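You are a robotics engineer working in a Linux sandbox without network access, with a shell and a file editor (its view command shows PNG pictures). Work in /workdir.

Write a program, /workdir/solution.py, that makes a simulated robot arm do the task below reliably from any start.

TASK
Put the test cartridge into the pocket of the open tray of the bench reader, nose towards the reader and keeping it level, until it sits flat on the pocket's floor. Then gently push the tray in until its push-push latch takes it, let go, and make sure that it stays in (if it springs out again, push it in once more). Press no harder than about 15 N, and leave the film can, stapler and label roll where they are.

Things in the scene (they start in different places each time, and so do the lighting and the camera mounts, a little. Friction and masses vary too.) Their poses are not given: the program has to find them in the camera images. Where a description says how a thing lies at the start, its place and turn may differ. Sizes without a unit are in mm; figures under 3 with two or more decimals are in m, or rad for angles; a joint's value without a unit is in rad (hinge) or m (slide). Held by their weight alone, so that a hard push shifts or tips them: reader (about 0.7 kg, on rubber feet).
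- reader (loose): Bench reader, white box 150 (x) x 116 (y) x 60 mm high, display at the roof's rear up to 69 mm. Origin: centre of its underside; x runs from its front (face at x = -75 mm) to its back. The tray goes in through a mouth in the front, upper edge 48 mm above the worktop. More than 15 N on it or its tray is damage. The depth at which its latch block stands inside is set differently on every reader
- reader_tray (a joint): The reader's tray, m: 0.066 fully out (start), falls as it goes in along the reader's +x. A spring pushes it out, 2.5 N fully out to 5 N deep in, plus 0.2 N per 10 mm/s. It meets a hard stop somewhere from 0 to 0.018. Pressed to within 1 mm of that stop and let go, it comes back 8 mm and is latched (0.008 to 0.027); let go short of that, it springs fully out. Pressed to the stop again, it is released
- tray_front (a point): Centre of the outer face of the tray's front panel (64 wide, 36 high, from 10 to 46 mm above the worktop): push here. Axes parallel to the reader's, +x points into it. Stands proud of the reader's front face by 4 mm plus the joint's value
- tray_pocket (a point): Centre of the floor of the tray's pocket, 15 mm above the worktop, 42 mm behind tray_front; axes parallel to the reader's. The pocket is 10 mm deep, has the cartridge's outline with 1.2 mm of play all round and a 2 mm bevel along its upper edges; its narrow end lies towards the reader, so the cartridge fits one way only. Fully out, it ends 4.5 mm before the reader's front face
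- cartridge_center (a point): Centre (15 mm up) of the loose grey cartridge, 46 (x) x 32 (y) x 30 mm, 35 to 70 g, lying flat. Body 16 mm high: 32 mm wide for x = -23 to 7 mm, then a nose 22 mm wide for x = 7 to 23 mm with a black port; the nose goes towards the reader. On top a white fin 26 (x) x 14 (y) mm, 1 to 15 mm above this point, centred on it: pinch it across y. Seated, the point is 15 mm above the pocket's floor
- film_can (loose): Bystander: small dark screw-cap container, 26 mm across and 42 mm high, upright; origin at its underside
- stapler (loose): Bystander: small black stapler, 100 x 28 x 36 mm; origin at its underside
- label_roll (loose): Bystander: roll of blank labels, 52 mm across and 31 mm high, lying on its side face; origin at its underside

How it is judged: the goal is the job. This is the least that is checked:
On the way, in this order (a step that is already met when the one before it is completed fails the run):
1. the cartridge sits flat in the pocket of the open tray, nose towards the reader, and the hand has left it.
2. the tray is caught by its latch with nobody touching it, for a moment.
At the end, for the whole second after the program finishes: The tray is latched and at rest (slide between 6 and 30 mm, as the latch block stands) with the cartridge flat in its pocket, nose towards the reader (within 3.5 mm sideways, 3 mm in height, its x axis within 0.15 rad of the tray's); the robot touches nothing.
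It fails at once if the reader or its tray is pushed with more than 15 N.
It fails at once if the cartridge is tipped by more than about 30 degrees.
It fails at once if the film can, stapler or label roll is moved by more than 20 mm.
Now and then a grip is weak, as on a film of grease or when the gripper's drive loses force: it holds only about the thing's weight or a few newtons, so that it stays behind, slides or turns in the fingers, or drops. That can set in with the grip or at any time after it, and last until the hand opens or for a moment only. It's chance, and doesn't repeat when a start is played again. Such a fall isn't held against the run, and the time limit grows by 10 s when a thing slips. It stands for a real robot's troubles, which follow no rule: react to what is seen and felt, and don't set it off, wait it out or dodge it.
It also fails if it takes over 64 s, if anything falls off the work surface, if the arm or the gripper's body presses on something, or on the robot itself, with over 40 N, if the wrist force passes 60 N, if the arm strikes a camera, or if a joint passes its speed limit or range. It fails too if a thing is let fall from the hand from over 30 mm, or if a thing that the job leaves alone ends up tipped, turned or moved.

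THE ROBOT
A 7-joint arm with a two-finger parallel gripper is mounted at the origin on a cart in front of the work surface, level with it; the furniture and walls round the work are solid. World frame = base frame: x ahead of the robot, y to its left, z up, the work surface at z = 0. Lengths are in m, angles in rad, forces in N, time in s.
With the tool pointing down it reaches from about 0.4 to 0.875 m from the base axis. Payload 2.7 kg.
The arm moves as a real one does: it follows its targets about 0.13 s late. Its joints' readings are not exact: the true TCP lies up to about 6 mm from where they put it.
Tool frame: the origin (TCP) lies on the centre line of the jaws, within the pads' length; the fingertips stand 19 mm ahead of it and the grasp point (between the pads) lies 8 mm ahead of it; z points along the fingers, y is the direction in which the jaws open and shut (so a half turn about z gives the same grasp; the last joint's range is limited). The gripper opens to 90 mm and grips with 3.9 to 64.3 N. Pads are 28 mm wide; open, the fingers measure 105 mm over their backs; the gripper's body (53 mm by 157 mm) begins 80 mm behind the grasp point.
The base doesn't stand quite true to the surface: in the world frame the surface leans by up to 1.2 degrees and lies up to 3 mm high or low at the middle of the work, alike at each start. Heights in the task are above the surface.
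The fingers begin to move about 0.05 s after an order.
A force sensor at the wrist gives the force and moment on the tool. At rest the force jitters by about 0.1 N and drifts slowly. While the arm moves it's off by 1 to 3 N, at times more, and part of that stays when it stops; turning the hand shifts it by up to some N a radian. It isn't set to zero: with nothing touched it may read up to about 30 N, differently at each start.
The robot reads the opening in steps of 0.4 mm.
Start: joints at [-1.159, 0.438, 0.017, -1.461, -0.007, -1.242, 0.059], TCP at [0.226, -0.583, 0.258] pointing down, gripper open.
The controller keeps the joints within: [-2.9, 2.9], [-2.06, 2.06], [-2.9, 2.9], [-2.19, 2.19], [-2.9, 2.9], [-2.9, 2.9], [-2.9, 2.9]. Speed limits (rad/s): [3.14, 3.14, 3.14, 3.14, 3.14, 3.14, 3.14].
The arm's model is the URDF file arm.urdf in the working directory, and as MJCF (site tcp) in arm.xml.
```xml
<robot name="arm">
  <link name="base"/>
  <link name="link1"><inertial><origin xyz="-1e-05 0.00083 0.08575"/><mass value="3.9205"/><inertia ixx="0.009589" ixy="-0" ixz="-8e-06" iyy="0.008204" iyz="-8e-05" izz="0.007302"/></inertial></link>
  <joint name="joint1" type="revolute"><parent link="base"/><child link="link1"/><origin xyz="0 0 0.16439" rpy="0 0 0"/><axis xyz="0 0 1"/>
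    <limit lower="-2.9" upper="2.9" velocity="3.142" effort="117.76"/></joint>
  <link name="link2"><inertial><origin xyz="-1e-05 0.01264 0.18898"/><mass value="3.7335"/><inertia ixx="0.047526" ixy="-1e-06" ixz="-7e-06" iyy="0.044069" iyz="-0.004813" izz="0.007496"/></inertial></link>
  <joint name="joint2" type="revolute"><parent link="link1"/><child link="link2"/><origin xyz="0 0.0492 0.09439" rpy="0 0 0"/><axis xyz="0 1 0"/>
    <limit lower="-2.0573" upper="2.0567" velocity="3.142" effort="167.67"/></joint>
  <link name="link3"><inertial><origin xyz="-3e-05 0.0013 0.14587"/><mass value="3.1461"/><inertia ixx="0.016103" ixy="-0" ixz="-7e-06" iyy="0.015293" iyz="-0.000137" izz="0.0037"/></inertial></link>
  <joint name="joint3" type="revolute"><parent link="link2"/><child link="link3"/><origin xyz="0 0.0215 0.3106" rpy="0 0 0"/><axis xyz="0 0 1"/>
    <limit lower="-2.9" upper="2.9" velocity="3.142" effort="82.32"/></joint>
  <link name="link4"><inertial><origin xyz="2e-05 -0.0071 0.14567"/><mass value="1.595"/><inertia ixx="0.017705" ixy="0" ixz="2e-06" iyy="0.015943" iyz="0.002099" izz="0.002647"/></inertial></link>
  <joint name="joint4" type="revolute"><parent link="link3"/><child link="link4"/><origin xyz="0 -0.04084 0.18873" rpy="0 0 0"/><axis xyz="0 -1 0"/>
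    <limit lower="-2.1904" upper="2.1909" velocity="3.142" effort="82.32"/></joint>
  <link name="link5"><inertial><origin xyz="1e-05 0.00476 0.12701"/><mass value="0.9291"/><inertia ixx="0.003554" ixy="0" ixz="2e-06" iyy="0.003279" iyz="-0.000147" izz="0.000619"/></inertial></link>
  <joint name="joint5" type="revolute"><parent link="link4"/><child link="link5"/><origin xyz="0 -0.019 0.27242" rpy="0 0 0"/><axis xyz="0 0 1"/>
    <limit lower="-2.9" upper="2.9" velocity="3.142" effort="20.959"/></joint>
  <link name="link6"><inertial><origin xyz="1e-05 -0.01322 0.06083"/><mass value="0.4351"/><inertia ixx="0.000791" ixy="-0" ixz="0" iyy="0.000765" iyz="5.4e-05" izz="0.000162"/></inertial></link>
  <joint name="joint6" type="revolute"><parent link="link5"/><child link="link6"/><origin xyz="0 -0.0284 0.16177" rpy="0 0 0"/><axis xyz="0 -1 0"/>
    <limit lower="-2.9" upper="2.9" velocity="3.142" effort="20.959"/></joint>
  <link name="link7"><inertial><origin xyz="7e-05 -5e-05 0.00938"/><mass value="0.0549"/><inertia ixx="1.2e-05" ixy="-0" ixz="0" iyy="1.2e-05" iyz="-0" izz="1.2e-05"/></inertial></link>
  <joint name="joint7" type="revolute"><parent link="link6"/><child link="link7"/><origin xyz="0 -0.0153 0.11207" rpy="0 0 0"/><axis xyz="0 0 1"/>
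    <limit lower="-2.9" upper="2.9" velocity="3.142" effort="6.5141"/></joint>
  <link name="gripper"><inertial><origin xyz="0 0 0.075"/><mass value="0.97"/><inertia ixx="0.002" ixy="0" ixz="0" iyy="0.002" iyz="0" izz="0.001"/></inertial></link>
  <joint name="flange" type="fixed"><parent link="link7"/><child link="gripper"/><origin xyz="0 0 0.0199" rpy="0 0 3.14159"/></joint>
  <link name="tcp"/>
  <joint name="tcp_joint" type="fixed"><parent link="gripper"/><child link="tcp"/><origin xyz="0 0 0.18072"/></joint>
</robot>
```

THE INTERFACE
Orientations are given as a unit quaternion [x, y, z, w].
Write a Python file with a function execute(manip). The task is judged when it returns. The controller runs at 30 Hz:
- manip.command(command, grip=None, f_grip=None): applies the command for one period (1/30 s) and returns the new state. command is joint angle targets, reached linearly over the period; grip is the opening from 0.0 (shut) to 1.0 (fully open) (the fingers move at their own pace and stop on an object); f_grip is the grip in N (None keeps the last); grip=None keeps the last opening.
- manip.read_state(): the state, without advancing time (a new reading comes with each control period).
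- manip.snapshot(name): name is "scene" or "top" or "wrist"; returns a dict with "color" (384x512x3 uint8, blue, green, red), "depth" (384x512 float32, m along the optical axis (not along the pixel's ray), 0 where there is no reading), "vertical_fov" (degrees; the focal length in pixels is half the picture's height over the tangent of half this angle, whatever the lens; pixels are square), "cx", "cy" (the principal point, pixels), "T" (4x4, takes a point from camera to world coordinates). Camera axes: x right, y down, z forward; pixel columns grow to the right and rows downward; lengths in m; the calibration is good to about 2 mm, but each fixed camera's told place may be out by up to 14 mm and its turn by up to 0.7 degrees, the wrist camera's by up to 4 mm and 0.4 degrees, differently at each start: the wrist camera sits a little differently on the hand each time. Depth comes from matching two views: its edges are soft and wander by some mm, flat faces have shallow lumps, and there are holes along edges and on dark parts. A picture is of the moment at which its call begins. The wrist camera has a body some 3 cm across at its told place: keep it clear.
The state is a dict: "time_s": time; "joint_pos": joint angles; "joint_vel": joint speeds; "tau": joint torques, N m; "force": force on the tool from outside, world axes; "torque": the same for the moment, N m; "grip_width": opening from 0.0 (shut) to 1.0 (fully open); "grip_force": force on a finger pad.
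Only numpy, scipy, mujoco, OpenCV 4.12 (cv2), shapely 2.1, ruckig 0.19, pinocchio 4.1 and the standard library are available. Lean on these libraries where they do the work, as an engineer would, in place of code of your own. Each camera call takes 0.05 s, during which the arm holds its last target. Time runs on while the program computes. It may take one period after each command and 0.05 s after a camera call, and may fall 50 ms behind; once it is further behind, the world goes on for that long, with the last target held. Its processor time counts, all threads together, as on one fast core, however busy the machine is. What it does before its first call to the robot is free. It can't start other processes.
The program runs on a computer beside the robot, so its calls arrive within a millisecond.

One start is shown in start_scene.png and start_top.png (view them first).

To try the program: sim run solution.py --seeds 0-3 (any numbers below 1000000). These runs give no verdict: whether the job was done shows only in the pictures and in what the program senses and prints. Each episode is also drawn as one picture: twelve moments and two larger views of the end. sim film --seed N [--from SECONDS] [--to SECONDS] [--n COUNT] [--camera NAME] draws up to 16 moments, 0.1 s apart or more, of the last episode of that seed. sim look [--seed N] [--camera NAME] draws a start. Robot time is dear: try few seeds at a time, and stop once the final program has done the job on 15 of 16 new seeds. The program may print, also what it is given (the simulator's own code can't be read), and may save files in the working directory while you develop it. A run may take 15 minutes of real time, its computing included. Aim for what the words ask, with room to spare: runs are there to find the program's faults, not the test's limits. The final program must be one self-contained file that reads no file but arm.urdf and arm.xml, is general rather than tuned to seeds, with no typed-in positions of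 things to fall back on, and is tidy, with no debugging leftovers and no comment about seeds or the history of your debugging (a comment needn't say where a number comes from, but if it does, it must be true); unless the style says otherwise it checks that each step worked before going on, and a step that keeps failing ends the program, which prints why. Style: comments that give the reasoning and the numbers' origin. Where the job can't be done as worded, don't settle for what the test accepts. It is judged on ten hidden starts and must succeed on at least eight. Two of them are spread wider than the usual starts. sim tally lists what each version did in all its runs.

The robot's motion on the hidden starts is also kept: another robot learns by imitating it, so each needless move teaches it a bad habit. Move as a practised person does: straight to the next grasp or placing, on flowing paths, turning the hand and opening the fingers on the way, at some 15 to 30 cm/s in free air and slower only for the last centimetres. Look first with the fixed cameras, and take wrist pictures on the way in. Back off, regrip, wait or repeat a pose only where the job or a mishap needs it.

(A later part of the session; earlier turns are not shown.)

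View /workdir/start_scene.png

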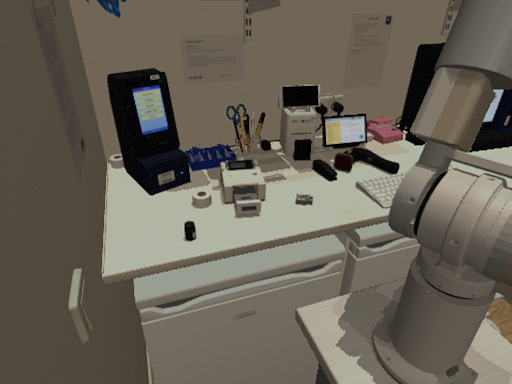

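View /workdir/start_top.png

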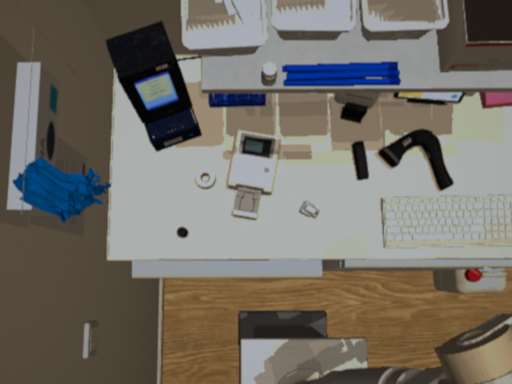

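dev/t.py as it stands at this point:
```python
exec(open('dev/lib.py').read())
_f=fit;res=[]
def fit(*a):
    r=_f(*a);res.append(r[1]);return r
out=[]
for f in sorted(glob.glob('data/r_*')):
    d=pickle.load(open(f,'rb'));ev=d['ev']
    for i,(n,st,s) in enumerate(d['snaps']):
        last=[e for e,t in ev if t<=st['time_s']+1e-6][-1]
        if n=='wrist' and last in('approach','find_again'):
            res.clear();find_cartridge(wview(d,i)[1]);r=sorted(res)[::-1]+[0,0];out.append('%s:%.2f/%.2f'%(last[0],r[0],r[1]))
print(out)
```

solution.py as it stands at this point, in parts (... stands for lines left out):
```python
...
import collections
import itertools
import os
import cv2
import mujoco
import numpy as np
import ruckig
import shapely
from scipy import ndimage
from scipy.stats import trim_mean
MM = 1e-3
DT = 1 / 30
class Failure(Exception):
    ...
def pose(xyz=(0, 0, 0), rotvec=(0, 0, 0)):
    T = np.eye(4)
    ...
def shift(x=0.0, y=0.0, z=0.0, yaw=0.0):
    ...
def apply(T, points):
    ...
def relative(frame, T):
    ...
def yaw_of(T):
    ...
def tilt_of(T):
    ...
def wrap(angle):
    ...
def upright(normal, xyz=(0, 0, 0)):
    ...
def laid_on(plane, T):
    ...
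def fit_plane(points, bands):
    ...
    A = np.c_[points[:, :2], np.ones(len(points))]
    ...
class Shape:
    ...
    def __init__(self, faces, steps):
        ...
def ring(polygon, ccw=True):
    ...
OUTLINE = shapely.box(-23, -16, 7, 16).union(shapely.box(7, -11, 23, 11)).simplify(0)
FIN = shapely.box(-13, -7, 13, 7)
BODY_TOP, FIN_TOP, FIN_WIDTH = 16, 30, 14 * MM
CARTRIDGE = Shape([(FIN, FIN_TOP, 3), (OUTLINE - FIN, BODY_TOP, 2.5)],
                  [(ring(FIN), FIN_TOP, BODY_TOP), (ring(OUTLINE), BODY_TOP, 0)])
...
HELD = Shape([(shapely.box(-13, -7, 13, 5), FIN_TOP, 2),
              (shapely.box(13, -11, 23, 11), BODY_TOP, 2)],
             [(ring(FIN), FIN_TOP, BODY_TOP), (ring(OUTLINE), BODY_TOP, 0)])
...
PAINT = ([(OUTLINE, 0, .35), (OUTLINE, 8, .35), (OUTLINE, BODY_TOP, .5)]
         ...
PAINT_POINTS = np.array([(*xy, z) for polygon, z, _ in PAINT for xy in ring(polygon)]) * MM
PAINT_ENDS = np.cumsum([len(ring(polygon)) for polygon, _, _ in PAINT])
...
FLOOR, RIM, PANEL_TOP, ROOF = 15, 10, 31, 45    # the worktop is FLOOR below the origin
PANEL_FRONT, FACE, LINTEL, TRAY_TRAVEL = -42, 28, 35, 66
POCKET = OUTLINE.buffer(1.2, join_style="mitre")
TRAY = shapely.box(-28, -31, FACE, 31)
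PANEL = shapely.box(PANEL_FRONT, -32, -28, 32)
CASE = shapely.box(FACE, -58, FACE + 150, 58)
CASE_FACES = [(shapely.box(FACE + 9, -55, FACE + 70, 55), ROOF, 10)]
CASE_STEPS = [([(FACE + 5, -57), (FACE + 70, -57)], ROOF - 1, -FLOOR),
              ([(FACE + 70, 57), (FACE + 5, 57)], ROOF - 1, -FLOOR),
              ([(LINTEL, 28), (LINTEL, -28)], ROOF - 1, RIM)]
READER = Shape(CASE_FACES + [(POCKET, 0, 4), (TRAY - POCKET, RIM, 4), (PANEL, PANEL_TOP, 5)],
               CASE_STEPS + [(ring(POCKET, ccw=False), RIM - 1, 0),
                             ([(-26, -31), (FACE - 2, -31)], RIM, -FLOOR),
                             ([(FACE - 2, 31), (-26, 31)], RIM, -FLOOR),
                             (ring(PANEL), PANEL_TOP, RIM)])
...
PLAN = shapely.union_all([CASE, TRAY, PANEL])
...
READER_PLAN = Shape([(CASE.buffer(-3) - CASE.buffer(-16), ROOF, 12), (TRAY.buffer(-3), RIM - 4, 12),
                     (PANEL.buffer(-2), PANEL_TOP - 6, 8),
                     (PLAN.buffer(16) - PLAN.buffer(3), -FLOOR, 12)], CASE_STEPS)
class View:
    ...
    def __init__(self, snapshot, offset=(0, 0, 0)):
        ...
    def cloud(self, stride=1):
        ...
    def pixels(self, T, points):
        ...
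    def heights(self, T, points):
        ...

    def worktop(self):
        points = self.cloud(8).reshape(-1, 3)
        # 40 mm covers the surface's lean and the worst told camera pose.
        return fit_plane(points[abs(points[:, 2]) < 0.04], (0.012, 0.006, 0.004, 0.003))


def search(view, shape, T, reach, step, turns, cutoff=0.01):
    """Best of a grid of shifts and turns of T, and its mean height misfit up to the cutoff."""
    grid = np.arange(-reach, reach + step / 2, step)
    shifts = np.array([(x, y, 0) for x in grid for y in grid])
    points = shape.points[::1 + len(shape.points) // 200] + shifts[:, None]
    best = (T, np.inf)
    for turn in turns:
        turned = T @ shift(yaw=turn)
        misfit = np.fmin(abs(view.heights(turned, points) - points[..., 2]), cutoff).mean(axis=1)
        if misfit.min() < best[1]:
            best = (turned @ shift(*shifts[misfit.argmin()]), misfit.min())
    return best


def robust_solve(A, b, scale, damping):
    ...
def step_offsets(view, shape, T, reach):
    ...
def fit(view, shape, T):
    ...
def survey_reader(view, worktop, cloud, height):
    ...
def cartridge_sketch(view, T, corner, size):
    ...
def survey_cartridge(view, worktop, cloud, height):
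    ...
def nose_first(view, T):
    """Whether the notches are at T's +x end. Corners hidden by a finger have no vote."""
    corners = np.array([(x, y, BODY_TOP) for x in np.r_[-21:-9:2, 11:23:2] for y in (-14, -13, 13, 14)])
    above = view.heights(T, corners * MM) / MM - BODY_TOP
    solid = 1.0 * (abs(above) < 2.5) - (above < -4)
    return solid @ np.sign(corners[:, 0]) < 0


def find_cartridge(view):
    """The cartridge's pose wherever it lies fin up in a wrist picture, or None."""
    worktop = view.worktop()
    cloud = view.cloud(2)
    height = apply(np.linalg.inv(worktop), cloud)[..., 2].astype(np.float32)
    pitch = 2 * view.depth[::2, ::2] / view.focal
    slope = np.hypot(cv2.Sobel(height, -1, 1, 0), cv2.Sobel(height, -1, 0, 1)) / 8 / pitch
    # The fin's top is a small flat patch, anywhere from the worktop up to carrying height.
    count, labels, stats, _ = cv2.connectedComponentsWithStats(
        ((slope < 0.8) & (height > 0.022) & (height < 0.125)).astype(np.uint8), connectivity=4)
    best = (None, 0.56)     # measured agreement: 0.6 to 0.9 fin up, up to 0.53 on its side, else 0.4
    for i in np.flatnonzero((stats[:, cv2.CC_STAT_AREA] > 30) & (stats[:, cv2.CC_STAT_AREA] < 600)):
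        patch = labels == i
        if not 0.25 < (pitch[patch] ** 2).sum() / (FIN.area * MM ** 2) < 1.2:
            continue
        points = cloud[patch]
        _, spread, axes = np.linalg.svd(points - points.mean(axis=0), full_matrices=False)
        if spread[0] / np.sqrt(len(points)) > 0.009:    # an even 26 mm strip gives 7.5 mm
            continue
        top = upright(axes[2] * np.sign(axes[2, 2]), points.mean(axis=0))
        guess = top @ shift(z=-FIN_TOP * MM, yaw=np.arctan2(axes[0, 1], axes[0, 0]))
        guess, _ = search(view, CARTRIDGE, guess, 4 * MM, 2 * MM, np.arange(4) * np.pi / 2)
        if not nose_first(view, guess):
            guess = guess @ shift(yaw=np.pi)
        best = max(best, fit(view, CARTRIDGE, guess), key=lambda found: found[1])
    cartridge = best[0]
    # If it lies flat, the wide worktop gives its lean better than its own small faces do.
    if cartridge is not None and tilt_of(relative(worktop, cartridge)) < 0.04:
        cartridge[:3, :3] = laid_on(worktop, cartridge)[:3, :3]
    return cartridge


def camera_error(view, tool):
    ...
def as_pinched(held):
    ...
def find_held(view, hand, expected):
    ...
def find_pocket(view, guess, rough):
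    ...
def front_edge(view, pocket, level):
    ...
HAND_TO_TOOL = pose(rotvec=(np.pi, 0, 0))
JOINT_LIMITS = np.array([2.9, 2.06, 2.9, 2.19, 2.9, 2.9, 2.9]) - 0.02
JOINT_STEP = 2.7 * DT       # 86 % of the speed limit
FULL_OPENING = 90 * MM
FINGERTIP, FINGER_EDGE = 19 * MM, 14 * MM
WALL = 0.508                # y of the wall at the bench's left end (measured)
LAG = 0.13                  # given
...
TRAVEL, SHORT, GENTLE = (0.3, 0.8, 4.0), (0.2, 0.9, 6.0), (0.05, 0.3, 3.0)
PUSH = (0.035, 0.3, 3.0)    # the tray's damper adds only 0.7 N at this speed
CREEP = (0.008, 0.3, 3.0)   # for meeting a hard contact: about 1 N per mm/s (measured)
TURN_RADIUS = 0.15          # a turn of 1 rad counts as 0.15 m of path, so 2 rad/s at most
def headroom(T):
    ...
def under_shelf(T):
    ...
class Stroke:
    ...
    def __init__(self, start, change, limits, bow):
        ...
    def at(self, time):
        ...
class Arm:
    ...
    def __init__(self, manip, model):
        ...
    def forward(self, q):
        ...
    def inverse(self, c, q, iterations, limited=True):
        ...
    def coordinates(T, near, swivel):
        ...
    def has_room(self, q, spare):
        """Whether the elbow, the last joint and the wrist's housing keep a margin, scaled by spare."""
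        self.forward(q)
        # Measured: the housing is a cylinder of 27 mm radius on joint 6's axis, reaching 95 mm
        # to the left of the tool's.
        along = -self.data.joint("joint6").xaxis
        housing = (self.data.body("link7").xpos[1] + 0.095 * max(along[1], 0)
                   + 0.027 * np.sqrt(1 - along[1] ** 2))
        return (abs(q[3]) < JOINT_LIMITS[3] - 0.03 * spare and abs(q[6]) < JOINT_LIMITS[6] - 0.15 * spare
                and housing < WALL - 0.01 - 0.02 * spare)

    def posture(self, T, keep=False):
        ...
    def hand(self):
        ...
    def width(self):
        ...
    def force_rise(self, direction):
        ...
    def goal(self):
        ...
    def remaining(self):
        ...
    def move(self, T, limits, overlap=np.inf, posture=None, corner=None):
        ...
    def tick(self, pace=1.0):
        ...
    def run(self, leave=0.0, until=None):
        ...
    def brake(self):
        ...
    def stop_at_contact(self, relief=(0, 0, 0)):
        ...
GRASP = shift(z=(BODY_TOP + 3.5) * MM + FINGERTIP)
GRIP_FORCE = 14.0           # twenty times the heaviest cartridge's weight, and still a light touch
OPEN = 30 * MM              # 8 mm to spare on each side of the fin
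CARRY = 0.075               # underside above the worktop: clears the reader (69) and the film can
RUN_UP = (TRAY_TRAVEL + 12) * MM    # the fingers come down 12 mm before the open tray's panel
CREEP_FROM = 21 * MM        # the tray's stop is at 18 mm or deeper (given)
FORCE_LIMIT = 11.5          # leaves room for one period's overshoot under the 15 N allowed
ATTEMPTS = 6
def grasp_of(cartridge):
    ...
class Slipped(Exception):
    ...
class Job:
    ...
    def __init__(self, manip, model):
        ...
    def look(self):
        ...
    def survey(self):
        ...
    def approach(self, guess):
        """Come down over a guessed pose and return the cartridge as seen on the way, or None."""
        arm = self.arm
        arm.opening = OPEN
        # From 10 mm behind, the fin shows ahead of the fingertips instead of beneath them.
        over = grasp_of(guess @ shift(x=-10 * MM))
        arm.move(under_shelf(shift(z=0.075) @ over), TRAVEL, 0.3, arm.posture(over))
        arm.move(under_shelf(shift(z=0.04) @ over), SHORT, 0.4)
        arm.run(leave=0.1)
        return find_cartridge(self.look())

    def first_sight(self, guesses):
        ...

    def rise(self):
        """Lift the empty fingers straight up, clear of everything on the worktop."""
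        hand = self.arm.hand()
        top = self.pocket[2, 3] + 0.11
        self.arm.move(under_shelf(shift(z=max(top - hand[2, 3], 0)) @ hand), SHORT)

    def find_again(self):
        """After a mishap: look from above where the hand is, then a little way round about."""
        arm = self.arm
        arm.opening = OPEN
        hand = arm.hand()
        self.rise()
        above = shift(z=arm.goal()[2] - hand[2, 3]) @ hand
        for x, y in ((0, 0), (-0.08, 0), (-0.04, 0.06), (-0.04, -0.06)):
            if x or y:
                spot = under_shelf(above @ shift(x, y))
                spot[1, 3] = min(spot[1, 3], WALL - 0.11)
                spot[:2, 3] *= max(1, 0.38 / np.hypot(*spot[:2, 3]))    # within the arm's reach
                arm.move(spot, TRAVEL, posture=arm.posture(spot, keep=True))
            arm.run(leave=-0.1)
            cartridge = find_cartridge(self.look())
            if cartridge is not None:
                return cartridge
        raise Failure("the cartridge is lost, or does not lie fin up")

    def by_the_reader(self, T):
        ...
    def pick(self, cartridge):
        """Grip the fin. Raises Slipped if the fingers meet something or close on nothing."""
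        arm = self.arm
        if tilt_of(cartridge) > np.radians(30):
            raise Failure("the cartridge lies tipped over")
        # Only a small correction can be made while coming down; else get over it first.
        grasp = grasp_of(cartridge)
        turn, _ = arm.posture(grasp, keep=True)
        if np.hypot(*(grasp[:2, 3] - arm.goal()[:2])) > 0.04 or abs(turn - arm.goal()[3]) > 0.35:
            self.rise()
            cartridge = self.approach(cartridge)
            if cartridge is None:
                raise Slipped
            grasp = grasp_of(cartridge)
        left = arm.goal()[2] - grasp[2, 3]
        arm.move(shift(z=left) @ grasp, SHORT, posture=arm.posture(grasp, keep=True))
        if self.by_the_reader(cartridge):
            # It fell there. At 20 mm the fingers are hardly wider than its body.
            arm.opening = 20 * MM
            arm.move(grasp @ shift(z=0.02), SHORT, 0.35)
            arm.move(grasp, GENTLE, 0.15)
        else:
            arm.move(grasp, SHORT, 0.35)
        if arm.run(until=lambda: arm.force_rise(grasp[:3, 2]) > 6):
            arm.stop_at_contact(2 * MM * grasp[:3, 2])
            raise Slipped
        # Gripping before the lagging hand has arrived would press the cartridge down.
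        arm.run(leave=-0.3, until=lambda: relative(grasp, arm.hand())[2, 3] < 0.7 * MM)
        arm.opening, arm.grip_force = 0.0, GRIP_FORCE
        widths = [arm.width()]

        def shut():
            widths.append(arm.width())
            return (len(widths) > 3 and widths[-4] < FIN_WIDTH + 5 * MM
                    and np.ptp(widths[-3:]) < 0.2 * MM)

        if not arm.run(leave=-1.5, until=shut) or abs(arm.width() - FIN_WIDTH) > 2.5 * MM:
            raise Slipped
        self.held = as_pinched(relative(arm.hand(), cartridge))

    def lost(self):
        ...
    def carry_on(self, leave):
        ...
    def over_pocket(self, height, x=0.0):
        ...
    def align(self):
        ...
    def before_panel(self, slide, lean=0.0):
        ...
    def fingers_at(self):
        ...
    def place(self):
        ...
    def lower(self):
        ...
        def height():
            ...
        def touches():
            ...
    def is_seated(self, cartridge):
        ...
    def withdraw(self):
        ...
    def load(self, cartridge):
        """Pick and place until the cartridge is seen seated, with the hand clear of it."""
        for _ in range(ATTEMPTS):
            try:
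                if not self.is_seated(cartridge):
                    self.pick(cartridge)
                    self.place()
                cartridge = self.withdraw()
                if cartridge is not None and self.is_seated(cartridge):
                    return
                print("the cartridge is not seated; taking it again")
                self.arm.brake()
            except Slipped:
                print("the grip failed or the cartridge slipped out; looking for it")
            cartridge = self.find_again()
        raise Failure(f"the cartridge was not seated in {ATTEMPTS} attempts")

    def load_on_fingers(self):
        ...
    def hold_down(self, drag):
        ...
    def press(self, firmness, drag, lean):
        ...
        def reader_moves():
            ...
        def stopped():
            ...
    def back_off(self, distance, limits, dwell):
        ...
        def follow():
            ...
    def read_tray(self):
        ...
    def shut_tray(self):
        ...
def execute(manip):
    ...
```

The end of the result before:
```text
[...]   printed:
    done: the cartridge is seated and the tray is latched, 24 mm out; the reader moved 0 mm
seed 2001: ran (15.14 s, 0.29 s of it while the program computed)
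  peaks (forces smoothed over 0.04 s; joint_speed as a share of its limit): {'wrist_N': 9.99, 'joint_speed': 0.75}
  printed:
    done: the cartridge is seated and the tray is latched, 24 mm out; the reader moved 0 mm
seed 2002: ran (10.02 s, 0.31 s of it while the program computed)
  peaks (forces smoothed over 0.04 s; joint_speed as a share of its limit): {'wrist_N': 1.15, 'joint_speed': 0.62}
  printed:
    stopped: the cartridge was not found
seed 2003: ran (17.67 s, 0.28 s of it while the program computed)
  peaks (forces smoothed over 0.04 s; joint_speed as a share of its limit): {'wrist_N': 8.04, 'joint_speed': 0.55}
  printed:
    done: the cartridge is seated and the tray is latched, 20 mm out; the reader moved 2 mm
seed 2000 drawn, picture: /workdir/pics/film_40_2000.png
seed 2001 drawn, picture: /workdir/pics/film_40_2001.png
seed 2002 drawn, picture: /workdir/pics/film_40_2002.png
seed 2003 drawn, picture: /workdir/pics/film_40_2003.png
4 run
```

```bash
cd /workdir; cat solution.py dev/wrap.py > devrun.py; sim run devrun.py --seeds 2002
```

View /workdir/pics/film_40_2002.png

View /workdir/pics/film_40_2001.png

```text
seed 2002: ran (19.43 s, 0.08 s of it while the program computed)
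  peaks (forces smoothed over 0.04 s; joint_speed as a share of its limit): {'wrist_N': 10.1, 'joint_speed': 0.59}
  printed:
    0.00-0.18 survey (array([ 2.3, -2. , -0.3]), [534.4, -118.2, -5.2, -0.0, -0.1, -0.9], [529.9, 207.0, 14.9, -11.8, -0.1, -0.9])
    0.18-2.80 approach [528.9, -129.8, -7.5, 163.7, 0.0, -1.1]
    2.80-5.28 approach [529.9, -130.0, -7.4, -4.3, -0.2, -0.9]
    2.80-8.48 pick ([-0.4, 0.0, -38.8, 0.0, 0.0, 0.0], 14.1)
    10.42-10.47 align ([-0.4, 0.0, -38.8, 0.0, 0.0, 0.0], [520.2, 192.3, 11.6, -10.7, 0.1, -1.1], True)
    11.00-11.05 align ([-0.4, 0.0, -38.8, 0.0, 0.0, 0.0], [520.3, 192.2, 11.4, -10.5, 0.0, -1.1], True)
    11.05-13.12 lower (np.True_, [0.0, -0.1, -0.0, -0.0, 0.0, -0.0])
    13.25-13.97 withdraw ([0.4, 0.4, 0.2, 0.0, -0.3, 0.3], [520.0, 191.6, 11.3, -10.4, 0.0, -1.1])
    14.40-16.95 press 17.1
    18.08-18.13 read_tray (np.float64(25.9), [520.0, 191.6, 11.3, -10.4, 0.0, -1.1])
    done: the cartridge is seated and the tray is latched, 26 mm out; the reader moved 0 mm
    log 8327070611
seed 2002 drawn, picture: /workdir/pics/film_41_2002.png
1 run
```

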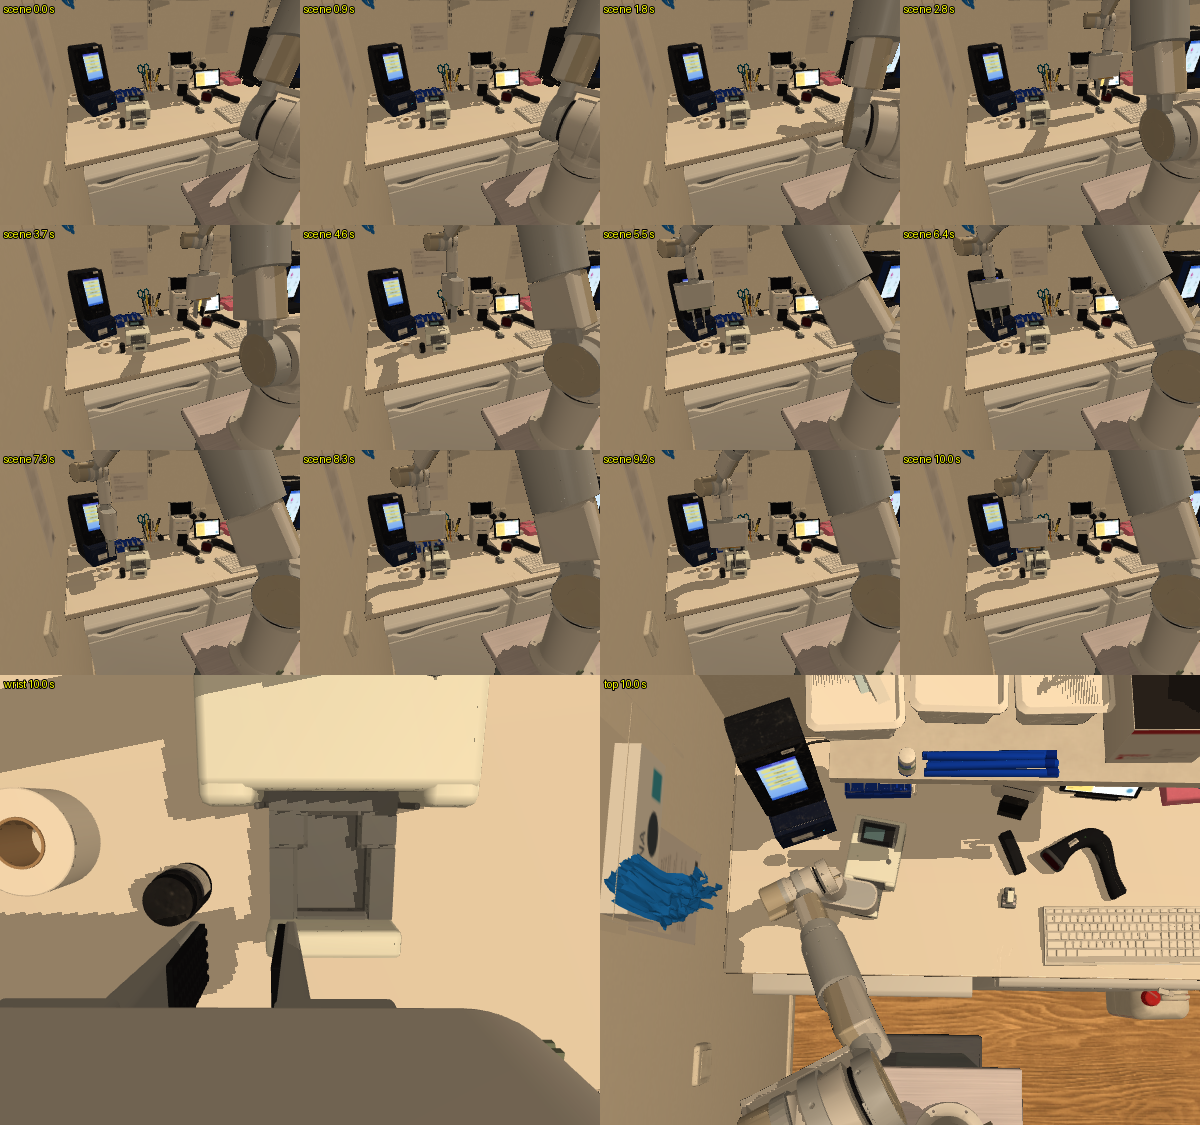

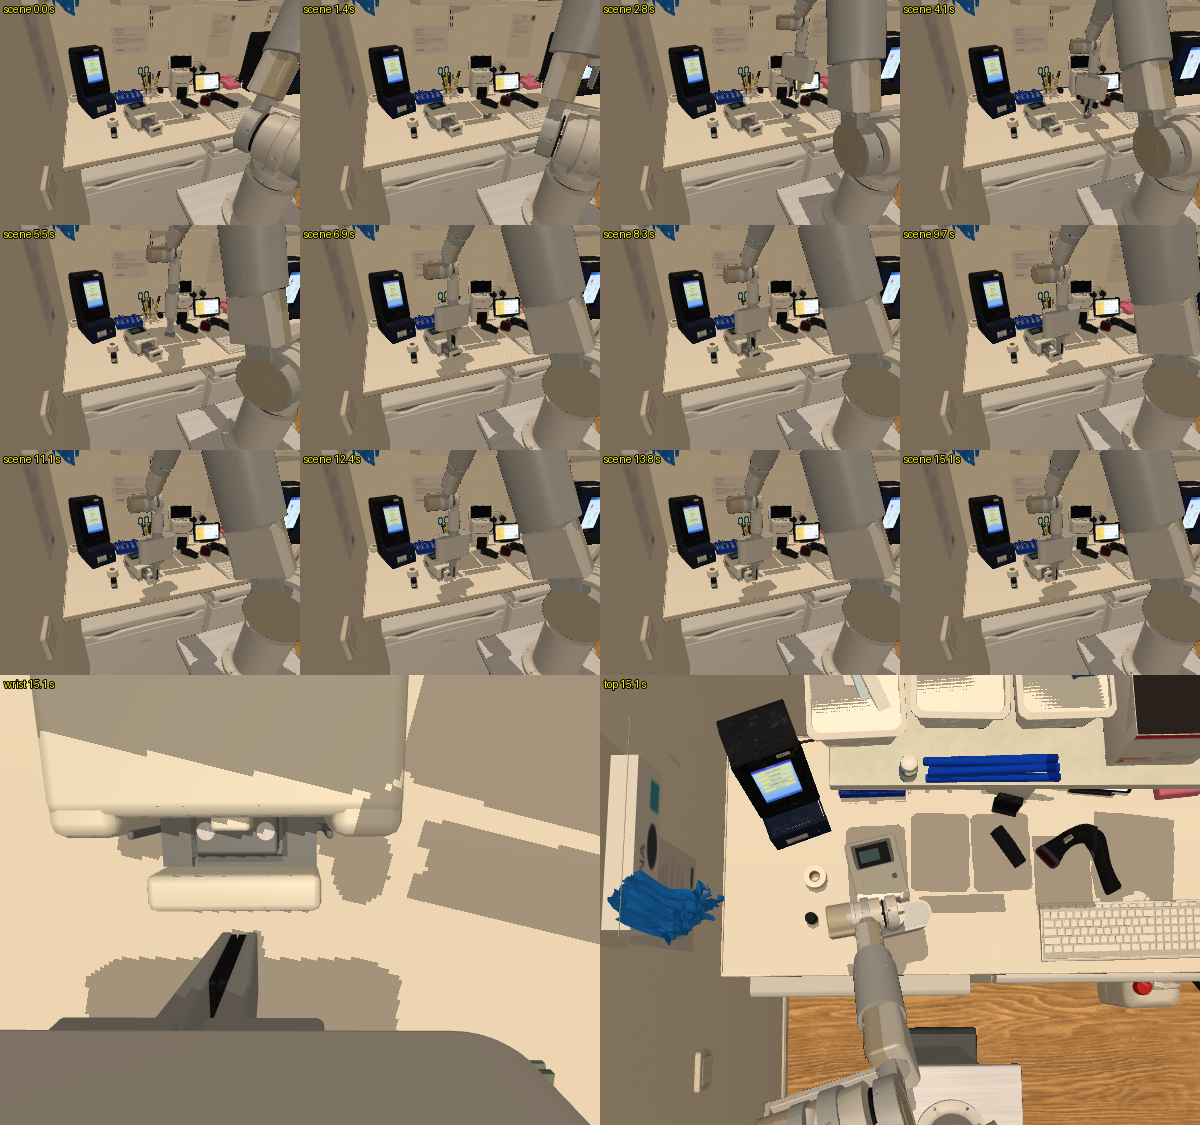

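```bash
cd /workdir; cat > dev/t.py <<'E'
exec(open('dev/lib.py').read())
d=load('8327070611');sheet(d,[2,3],'v.png')
_f=fit;_s=search
def fit(*a):
    r=_f(*a);print('   fit',d6(a[2]),d6(r[0]),r[1]);return r
def search(*a):
    r=_s(*a);print('   search',d6(a[2]),d6(r[0]),r[1]);return r
for i in(2,3):
    h,v=wview(d,i);print(d6(h));print(d6(find_cartridge(v)))
E
python3 dev/t.py
```

View /workdir/v.png

```text
[ 525.95 -119.15   84.3     0.02   -0.32   -0.84]
   search [ 532.59 -130.44   -7.66  158.28    0.21    0.49] [ 528.88 -128.96   -7.66  158.28    0.21    0.49] 0.003289219778328488
   fit [ 528.88 -128.96   -7.66  158.28    0.21    0.49] [ 528.89 -129.82   -7.53  163.7     0.31   -1.  ] 0.6143790849673203
[ 528.89 -129.82   -7.53  163.69    0.01   -1.06]
[ 540.59 -134.68   85.14  163.11   -0.33   -0.76]
   search [ 529.25 -129.96   -7.49   -2.11    0.04   -0.2 ] [ 529.25 -129.96   -7.49   -2.11    0.04   -0.2 ] 0.0013834226972400283
   fit [ 529.25 -129.96   -7.49   -2.11    0.04   -0.2 ] [ 529.88 -130.03   -7.43   -4.25    0.09   -0.65] 0.869281045751634
[ 529.88 -130.03   -7.43   -4.25   -0.22   -0.87]
```

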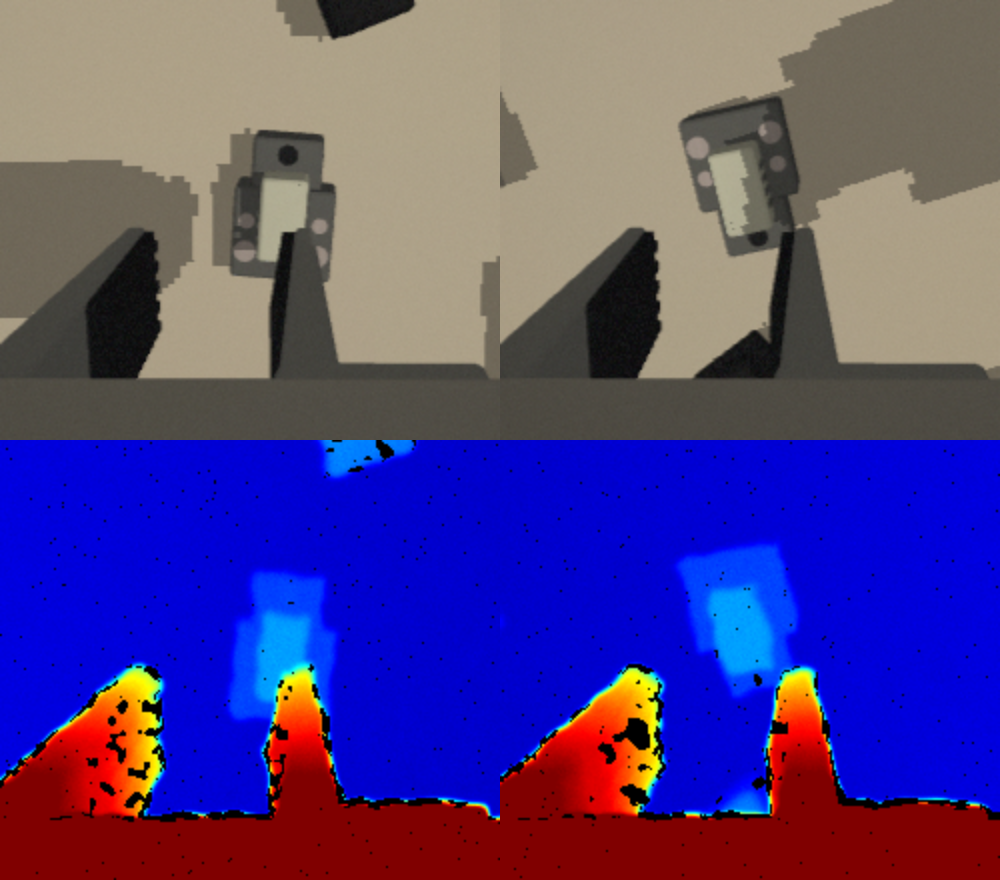

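```bash
cd /workdir; python3 - <<'E'
s=open('solution.py').read()
def rep(a,b):
    global s
    assert a in s,a
    s=s.replace(a,b)
rep("""        guess, _ = search(view, CARTRIDGE, guess, 4 * MM, 2 * MM, np.arange(4) * np.pi / 2)
        if not nose_first(view, guess):
            guess = guess @ shift(yaw=np.pi)
        best = max(best, fit(view, CARTRIDGE, guess), key=lambda found: found[1])
""","""        # A finger may hide part of the fin and skew the patch, so all turns are tried.
        guess, _ = search(view, CARTRIDGE, guess, 4 * MM, 4 * MM, np.arange(24) * np.pi / 12)
        guess, _ = fit(view, CARTRIDGE, guess)
        if not nose_first(view, guess):
            guess = guess @ shift(yaw=np.pi)
        guess, agreement = fit(view, CARTRIDGE, guess)
        hidden = np.mean(view.heights(guess, CARTRIDGE.points) > (FIN_TOP + 10) * MM)
        best = max(best, (guess, agreement / (1 - min(hidden, 0.4))), key=lambda found: found[1])
""")
rep("""        arm.opening = OPEN
        # From 10 mm behind, the fin shows ahead of the fingertips instead of beneath them.
""","""        # With the fingers wide and 10 mm behind, it stays in view even if the guess is 20 mm out.
        arm.opening = 2 * OPEN
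""")
rep("""        arm.move(under_shelf(shift(z=0.04) @ over), SHORT, 0.4)
        arm.run(leave=0.1)
        return find_cartridge(self.look())
""","""        # At the look the fingertips are still 5 mm above the reader's highest point.
        arm.move(under_shelf(shift(z=0.055) @ over), SHORT, 0.35)
        arm.run(leave=0.05)
        cartridge = find_cartridge(self.look())
        if cartridge is None:
            arm.run(leave=-0.2)
            cartridge = find_cartridge(self.look())
        return cartridge
""")
rep("""        left = arm.goal()[2] - grasp[2, 3]
""","""        arm.opening = OPEN
        left = arm.goal()[2] - grasp[2, 3]
""")
rep("""        return (abs(q[3]) < JOINT_LIMITS[3] - 0.03 * spare and abs(q[6]) < JOINT_LIMITS[6] - 0.15 * spare
""","""        return (abs(q[3]) < JOINT_LIMITS[3] - 0.03 * spare
                and abs(q[6]) < JOINT_LIMITS[6] - 0.15 * spare
""")
rep("best = (None, 0.56) ","best = (None, 0.0) ")
rep("""    cartridge = best[0]
""","""    cartridge = best[0]#X
""")
open('dev/s2.py','w').write(s)
E
cat > dev/t.py <<'E'
exec(open('dev/lib.py').read());old=find_cartridge
exec(open('dev/s2.py').read().replace("#X","\n    global SC;SC=best[1]"))
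out=[];tm=[]
for f in sorted(glob.glob('data/r_*')):
    d=pickle.load(open(f,'rb'));ev=d['ev']
    for i,(n,st,s) in enumerate(d['snaps']):
        last=[e for e,t in ev if t<=st['time_s']+1e-6][-1]
        if n=='wrist' and last in('approach','find_again'):
            v=wview(d,i)[1];t=time.process_time();T=find_cartridge(v);tm.append(time.process_time()-t);o=old(v)
            out.append('%s%s:%.2f %s'%(f[9:12],last[0],SC,'-' if o is None or T is None else '%.1fmm %.0fdeg'%(np.linalg.norm(T[:3,3]-o[:3,3])*1000,np.degrees(yaw_of(relative(o,T))))))
print('; '.join(out));print(np.median(tm),max(tm))
E
OMP_NUM_THREADS=1 python3 dev/t.py
```

```text
475a:0.84 0.0mm -0deg; 475f:0.80 0.0mm -0deg; 504a:0.87 0.0mm -0deg; 504f:0.82 0.1mm 0deg; 504a:0.86 0.0mm 0deg; 504f:0.30 -; 504f:0.00 -; 845a:0.78 0.0mm 0deg; 880a:0.88 0.0mm 0deg; 351a:0.86 0.0mm -0deg; 352a:0.79 0.0mm 0deg; 801a:0.84 0.0mm -0deg; 816a:0.80 0.0mm 0deg; 034a:0.82 0.1mm -0deg; 072a:0.64 0.6mm 167deg; 072a:0.89 0.0mm 0deg; 203a:0.88 0.0mm 0deg; 203f:0.82 0.0mm -0deg; 203f:0.81 0.0mm -0deg; 748a:0.85 0.0mm -0deg; 806a:0.85 0.0mm 0deg; 919a:0.92 0.0mm 0deg; 933a:0.79 0.0mm -0deg; 933f:0.86 0.0mm -0deg; 922a:0.85 0.0mm -0deg; 937a:0.85 0.0mm -0deg; 982a:0.93 0.0mm 0deg; 035a:0.83 0.0mm -0deg; 035f:0.80 0.0mm -0deg; 483a:0.92 0.0mm 0deg; 483f:0.67 -; 483f:0.40 -; 483f:0.39 -; 483f:0.35 -; 483f:0.48 -; 080a:0.85 0.0mm 0deg; 080f:0.82 0.0mm 0deg; 218a:0.77 0.0mm -0deg; 218f:0.84 0.0mm -0deg; 218a:0.90 0.0mm 0deg; 742a:0.92 0.0mm 0deg; 742f:0.84 0.0mm -0deg; 815a:0.90 0.0mm -0deg; 815f:0.42 -; 815f:0.36 -; 815f:0.22 -; 815f:0.45 -; 815f:0.54 -; 890a:0.92 0.0mm 0deg; 890f:0.40 -; 890f:0.42 -; 890f:0.32 -; 890f:0.43 -; 293a:0.84 0.0mm 0deg; 293f:0.80 0.0mm -0deg; 293a:0.87 0.0mm -0deg; 002a:0.90 0.0mm -0deg; 000a:0.91 0.0mm -0deg; 270a:0.68 0.2mm 1deg; 270a:0.88 0.0mm 0deg
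0.021719318000000265 0.16299888299999976
```

```bash
cd /workdir; cat > dev/t.py <<'E'
exec(open('dev/lib.py').read());exec(open('dev/s2.py').read())
_f=fit;_s=search;_n=nose_first
def fit(*a):
    r=_f(*a);print('   fit',d6(a[2]),d6(r[0]),r[1]);return r
def search(*a):
    r=_s(*a);print('   search',d6(a[2]),d6(r[0]),r[1]);return r
def nose_first(view,T):
    corners = np.array([(x, y, BODY_TOP) for x in np.r_[-21:-9:2, 11:23:2] for y in (-14, -13, 13, 14)])
    print(np.round(view.heights(T, corners * MM) / MM - BODY_TOP).reshape(-1,4).T);r=_n(view,T);print(r);return r
for t,i in(('8327070611',2),('6507245386',2)):
    h,v=wview(load(t),i);print(d6(find_cartridge(v)))
E
python3 dev/t.py
```

```text
   search [ 532.59 -130.44   -7.66  158.28    0.21    0.49] [ 528.88 -128.96   -7.66  158.28    0.21    0.49] 0.003289219778328488
   fit [ 528.88 -128.96   -7.66  158.28    0.21    0.49] [ 528.89 -129.82   -7.53  163.7     0.31   -1.  ] 0.6143790849673203
[[ -3.  -2.  -2.  -7. -10. -14. -12. -14. -13. -14. -15. -15.]
 [ -1.   0.  -2.  -2.  -6. -10.  -6.  -9.  -7.  -8.  -9. -12.]
 [-15. -15. -15. -16. -16.  -7.  71.  81.  87.  91.  94.  97.]
 [-15. -16. -15. -16. -15. -10.  47.  74.  87.  91.  94.  97.]]
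True
   fit [ 528.89 -129.82   -7.53  163.7     0.31   -1.  ] [ 529.05 -129.79   -7.64  164.38   -0.21   -1.18] 0.6013071895424836
[ 529.05 -129.79   -7.64  164.39    0.01   -1.06]
   search [ 546.67 -101.91   -6.44  110.79    0.4     0.84] [546.27 -97.93  -6.5   95.79   0.4    0.84] 0.003410784136974022
   fit [546.27 -97.93  -6.5   95.79   0.4    0.84] [544.56 -98.19  -6.41 109.04   0.12  -1.47] 0.6078431372549019
[[ -4.  -1.  -1.  -1.  -3.  -7.  -4.  -9. -14. -16. -16. -16.]
 [ -2.   1.  -0.  -1.  -1.  -2.  -1.  -3. -10. -13. -15. -15.]
 [-16. -16. -15. -15. -12.  -7.  89.  93.  96.  99. 102. 105.]
 [-15. -16. -16. -17. -16. -10.  90.  93.  96.  99. 101. 105.]]
True
   fit [544.56 -98.19  -6.41 109.04   0.12  -1.47] [544.54 -98.48  -6.41 109.65   0.28  -1.29] 0.5816993464052288
[544.54 -98.48  -6.41 109.65   0.02  -0.9 ]
```

```bash
cd /workdir; python3 - <<'E'
s=open('dev/s2.py').read()
def rep(a,b):
    global s
    assert a in s,a
    s=s.replace(a,b)
rep('''turns, cutoff=0.01):
    """Best of a grid of shifts and turns of T, and its mean height misfit up to the cutoff."""''','''turns, cutoff=0.01, hidden_above=np.inf):
    """Best of a grid of shifts and turns of T, and its mean height misfit up to the cutoff.

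    Points covered by something higher than hidden_above count as an ordinary good match does.
    """''')
rep("""        misfit = np.fmin(abs(view.heights(turned, points) - points[..., 2]), cutoff).mean(axis=1)
""","""        seen = view.heights(turned, points)
        misfit = np.where(seen > hidden_above, 1.5 * MM, abs(seen - points[..., 2]))
        misfit = np.fmin(misfit, cutoff).mean(axis=1)
""")
a=s.index("        # A finger may hide part");b=s.index("    cartridge = best[0]")
s=s[:a]+'''        # A finger may hide part of the fin and skew the patch, so all turns are tried; and the
        # two ends differ only by the notches, so each way round gets a fit of its own.
        for end in (0, np.pi):
            start, _ = search(view, CARTRIDGE, guess, 3 * MM, 3 * MM, end + np.arange(-8, 8) * np.pi / 16,
                              hidden_above=cover)
            found, agreement = fit(view, CARTRIDGE, start)
            hidden = np.mean(view.heights(found, CARTRIDGE.points) > cover)
            best = max(best, (found, agreement / (1 - min(hidden, 0.3))), key=lambda item: item[1])
'''+s[b:]
rep("    best = (None, 0.0) ","    cover = (FIN_TOP + 10) * MM     # whatever is higher than this is in front of it\n    best = (None, 0.0) ")
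a=s.index("def nose_first");b=s.index("def find_cartridge");s=s[:a]+s[b:]
open('dev/s3.py','w').write(s)
E
cat > dev/t.py <<'E'
exec(open('dev/lib.py').read())
exec(open('dev/s3.py').read().replace("#X","\n    global SC;SC=best[1]"))
out=[];tm=[];rng=np.random.default_rng(0);syn=[]
for f in sorted(glob.glob('data/r_*')):
    d=pickle.load(open(f,'rb'));ev=d['ev']
    for i,(n,st,s) in enumerate(d['snaps']):
        last=[e for e,t in ev if t<=st['time_s']+1e-6][-1]
        if n=='wrist' and last in('approach','find_again'):
            v=wview(d,i)[1];t=time.process_time();T=find_cartridge(v);tm.append(time.process_time()-t)
            out.append('%s%s:%.2f %s'%(f[9:12],last[0],SC,'-' if T is None else round(d6(T)[3])))
            if SC>.8 and last=='approach':
                uv=v.pixels(T,np.array([0,0,.03]))[0];D=v.depth.copy()
                for k in range(8):
                    u0,v0=uv+[rng.uniform(-30,30),rng.uniform(-15,25)];m=np.zeros(D.shape,'f4')
                    cv2.fillPoly(m,[np.array([[u0-7,v0],[u0+7,v0],[u0+20,v0+80],[u0-14,v0+80]],'i4')],1);m=cv2.GaussianBlur(m,(0,0),1.5)
                    v.depth=D*(1-m)+m*.17;T2=find_cartridge(v)
                    syn.append((SC,np.nan,np.nan) if T2 is None else (SC,np.linalg.norm(T2[:3,3]-T[:3,3])*1000,abs(np.degrees(yaw_of(relative(T,T2))))))
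print('; '.join(out));print(np.median(tm),max(tm));syn=np.array(syn)
for th in(.55,.6,.65,.7,.75):
    k=syn[:,0]>th;print(th,k.sum(),len(k),'wrong',((syn[k,2]>8)|(syn[k,1]>2.5)).sum())
print(syn[(syn[:,2]>8)|(syn[:,1]>2.5)])
E
OMP_NUM_THREADS=1 python3 dev/t.py
```

```text
475a:0.84 149; 475f:0.80 175; 504a:0.87 89; 504f:0.83 95; 504a:0.86 95; 504f:0.31 -37; 504f:0.00 -; 845a:0.78 149; 880a:0.88 89; 351a:0.86 90; 352a:0.79 150; 801a:0.84 89; 816a:0.80 148; 034a:0.82 139; 072a:0.81 -58; 072a:0.89 -59; 203a:0.88 62; 203f:0.82 63; 203f:0.81 63; 748a:0.85 174; 806a:0.85 -173; 919a:0.92 123; 933a:0.79 -156; 933f:0.86 -155; 922a:0.85 13; 937a:0.85 -173; 982a:0.93 123; 035a:0.83 101; 035f:0.80 100; 483a:0.92 123; 483f:0.62 12; 483f:0.34 -78; 483f:0.26 70; 483f:0.35 -155; 483f:0.41 -119; 080a:0.84 13; 080f:0.82 5; 218a:0.77 -157; 218f:0.84 -149; 218a:0.90 -150; 742a:0.92 123; 742f:0.84 6; 815a:0.90 123; 815f:0.35 99; 815f:0.37 26; 815f:0.31 102; 815f:0.42 -77; 815f:0.52 -76; 890a:0.92 123; 890f:0.45 93; 890f:0.27 54; 890f:0.11 160; 890f:0.23 90; 293a:0.84 174; 293f:0.80 86; 293a:0.87 87; 002a:0.90 122; 000a:0.91 123; 270a:0.89 -5; 270a:0.88 -4
0.02928732799999967 0.1070703970000011
0.55 208 240 wrong 4
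0.6 207 240 wrong 3
0.65 206 240 wrong 2
0.7 205 240 wrong 1
0.75 201 240 wrong 0
[[  0.28  64.07 173.79]
 [  0.21  69.98  24.52]
 [  0.27  70.07   0.17]
 [  0.25  70.75  30.18]
 [  0.17  76.01  81.96]
 [  0.21  77.52  86.1 ]
 [  0.18  77.09  82.26]
 [  0.25  63.38   9.19]
 [  0.3   62.24   8.22]
 [  0.27  60.33 176.84]
 [  0.63   0.62 163.52]
 [  0.58   0.37 170.23]
 [  0.67   0.75 166.45]
 [  0.71   0.66 174.94]
 [  0.25  60.99  14.08]
 [  0.21  62.92  29.51]
 [  0.21  55.48  94.06]
 [  0.27  67.67  13.41]
 [  0.25  66.81  15.61]
 [  0.27  67.17  13.31]
 [  0.24  67.13  13.36]
 [  0.28  69.85  13.11]
 [  0.16  54.03  91.66]
 [  0.47  32.77 146.13]
 [  0.47  32.77 146.13]
 [  0.28  67.06  12.71]
 [  0.26  69.33  12.95]
 [  0.28  68.72  12.89]
 [  0.26  69.92 171.4 ]
 [  0.28  70.08  13.71]
 [  0.35  73.31  11.7 ]
 [  0.29  68.93  12.96]
 [  0.28  68.09  14.32]
 [  0.25  68.54  19.89]
 [  0.33  63.54   3.67]
 [  0.27  64.11 173.65]]
```

```bash
cd /workdir; python3 - <<'E'
import re
s=open('dev/s3.py').read().replace("#X","")
s,n=re.subn(r"    best = \(None, 0\.0\) .*\n","    best = (None, 0.67)     # measured agreement: 0.77 or more fin up, up to 0.62 on its side\n",s);assert n==1
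s=s.replace("""            start, _ = search(view, CARTRIDGE, guess, 3 * MM, 3 * MM, end + np.arange(-8, 8) * np.pi / 16,
                              hidden_above=cover)""","""            turns = end + np.arange(-8, 8) * np.pi / 16
            start, _ = search(view, CARTRIDGE, guess, 3 * MM, 3 * MM, turns, hidden_above=cover)""")
open('solution.py','w').write(s)
E
sed -n '/^def find_cartridge/,/^def camera_error/p' solution.py; sim run solution.py --seeds 2002,3000-3003 | grep -v drawn
```

```text
def find_cartridge(view):
    """The cartridge's pose wherever it lies fin up in a wrist picture, or None."""
    worktop = view.worktop()
    cloud = view.cloud(2)
    height = apply(np.linalg.inv(worktop), cloud)[..., 2].astype(np.float32)
    pitch = 2 * view.depth[::2, ::2] / view.focal
    slope = np.hypot(cv2.Sobel(height, -1, 1, 0), cv2.Sobel(height, -1, 0, 1)) / 8 / pitch
    # The fin's top is a small flat patch, anywhere from the worktop up to carrying height.
    count, labels, stats, _ = cv2.connectedComponentsWithStats(
        ((slope < 0.8) & (height > 0.022) & (height < 0.125)).astype(np.uint8), connectivity=4)
    cover = (FIN_TOP + 10) * MM     # whatever is higher than this is in front of it
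    best = (None, 0.67)     # measured agreement: 0.77 or more fin up, up to 0.62 on its side
    for i in np.flatnonzero((stats[:, cv2.CC_STAT_AREA] > 30) & (stats[:, cv2.CC_STAT_AREA] < 600)):
        patch = labels == i
        if not 0.25 < (pitch[patch] ** 2).sum() / (FIN.area * MM ** 2) < 1.2:
            continue
        points = cloud[patch]
        _, spread, axes = np.linalg.svd(points - points.mean(axis=0), full_matrices=False)
        if spread[0] / np.sqrt(len(points)) > 0.009:    # an even 26 mm strip gives 7.5 mm
            continue
        top = upright(axes[2] * np.sign(axes[2, 2]), points.mean(axis=0))
        guess = top @ shift(z=-FIN_TOP * MM, yaw=np.arctan2(axes[0, 1], axes[0, 0]))
        # A finger may hide part of the fin and skew the patch, so all turns are tried; and the
        # two ends differ only by the notches, so each way round gets a fit of its own.
        for end in (0, np.pi):
            turns = end + np.arange(-8, 8) * np.pi / 16
            start, _ = search(view, CARTRIDGE, guess, 3 * MM, 3 * MM, turns, hidden_above=cover)
            found, agreement = fit(view, CARTRIDGE, start)
            hidden = np.mean(view.heights(found, CARTRIDGE.points) > cover)
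            best = max(best, (found, agreement / (1 - min(hidden, 0.3))), key=lambda item: item[1])
    cartridge = best[0]
    # If it lies flat, the wide worktop gives its lean better than its own small faces do.
    if cartridge is not None and tilt_of(relative(worktop, cartridge)) < 0.04:
        cartridge[:3, :3] = laid_on(worktop, cartridge)[:3, :3]
    return cartridge


def camera_error(view, tool):
seed 2002: ran (14.95 s, 0.18 s of it while the program computed)
  peaks (forces smoothed over 0.04 s; joint_speed as a share of its limit): {'wrist_N': 10.5, 'joint_speed': 0.21}
  printed:
    done: the cartridge is seated and the tray is latched, 26 mm out; the reader moved 0 mm
seed 3000: ran (27.11 s, 0.34 s of it while the program computed)
  peaks (forces smoothed over 0.04 s; joint_speed as a share of its limit): {'wrist_N': 8.19, 'joint_speed': 0.25}
  printed:
    the latch did not take the tray; pushing again
    done: the cartridge is seated and the tray is latched, 12 mm out; the reader moved 36 mm
seed 3001: ran (16.73 s, 0.28 s of it while the program computed)
  peaks (forces smoothed over 0.04 s; joint_speed as a share of its limit): {'wrist_N': 7.92, 'joint_speed': 0.76}
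  printed:
    done: the cartridge is seated and the tray is latched, 18 mm out; the reader moved 4 mm
seed 3002: ran (17.45 s, 0.27 s of it while the program computed)
  peaks (forces smoothed over 0.04 s; joint_speed as a share of its limit): {'wrist_N': 8.56, 'joint_speed': 0.8}
  printed:
    done: the cartridge is seated and the tray is latched, 11 mm out; the reader moved 3 mm
seed 3003: ran (17.24 s, 0.14 s of it while the program computed)
  peaks (forces smoothed over 0.04 s; joint_speed as a share of its limit): {'wrist_N': 8.04, 'joint_speed': 0.8}
  printed:
    done: the cartridge is seated and the tray is latched, 14 mm out; the reader moved 4 mm
5 run
```

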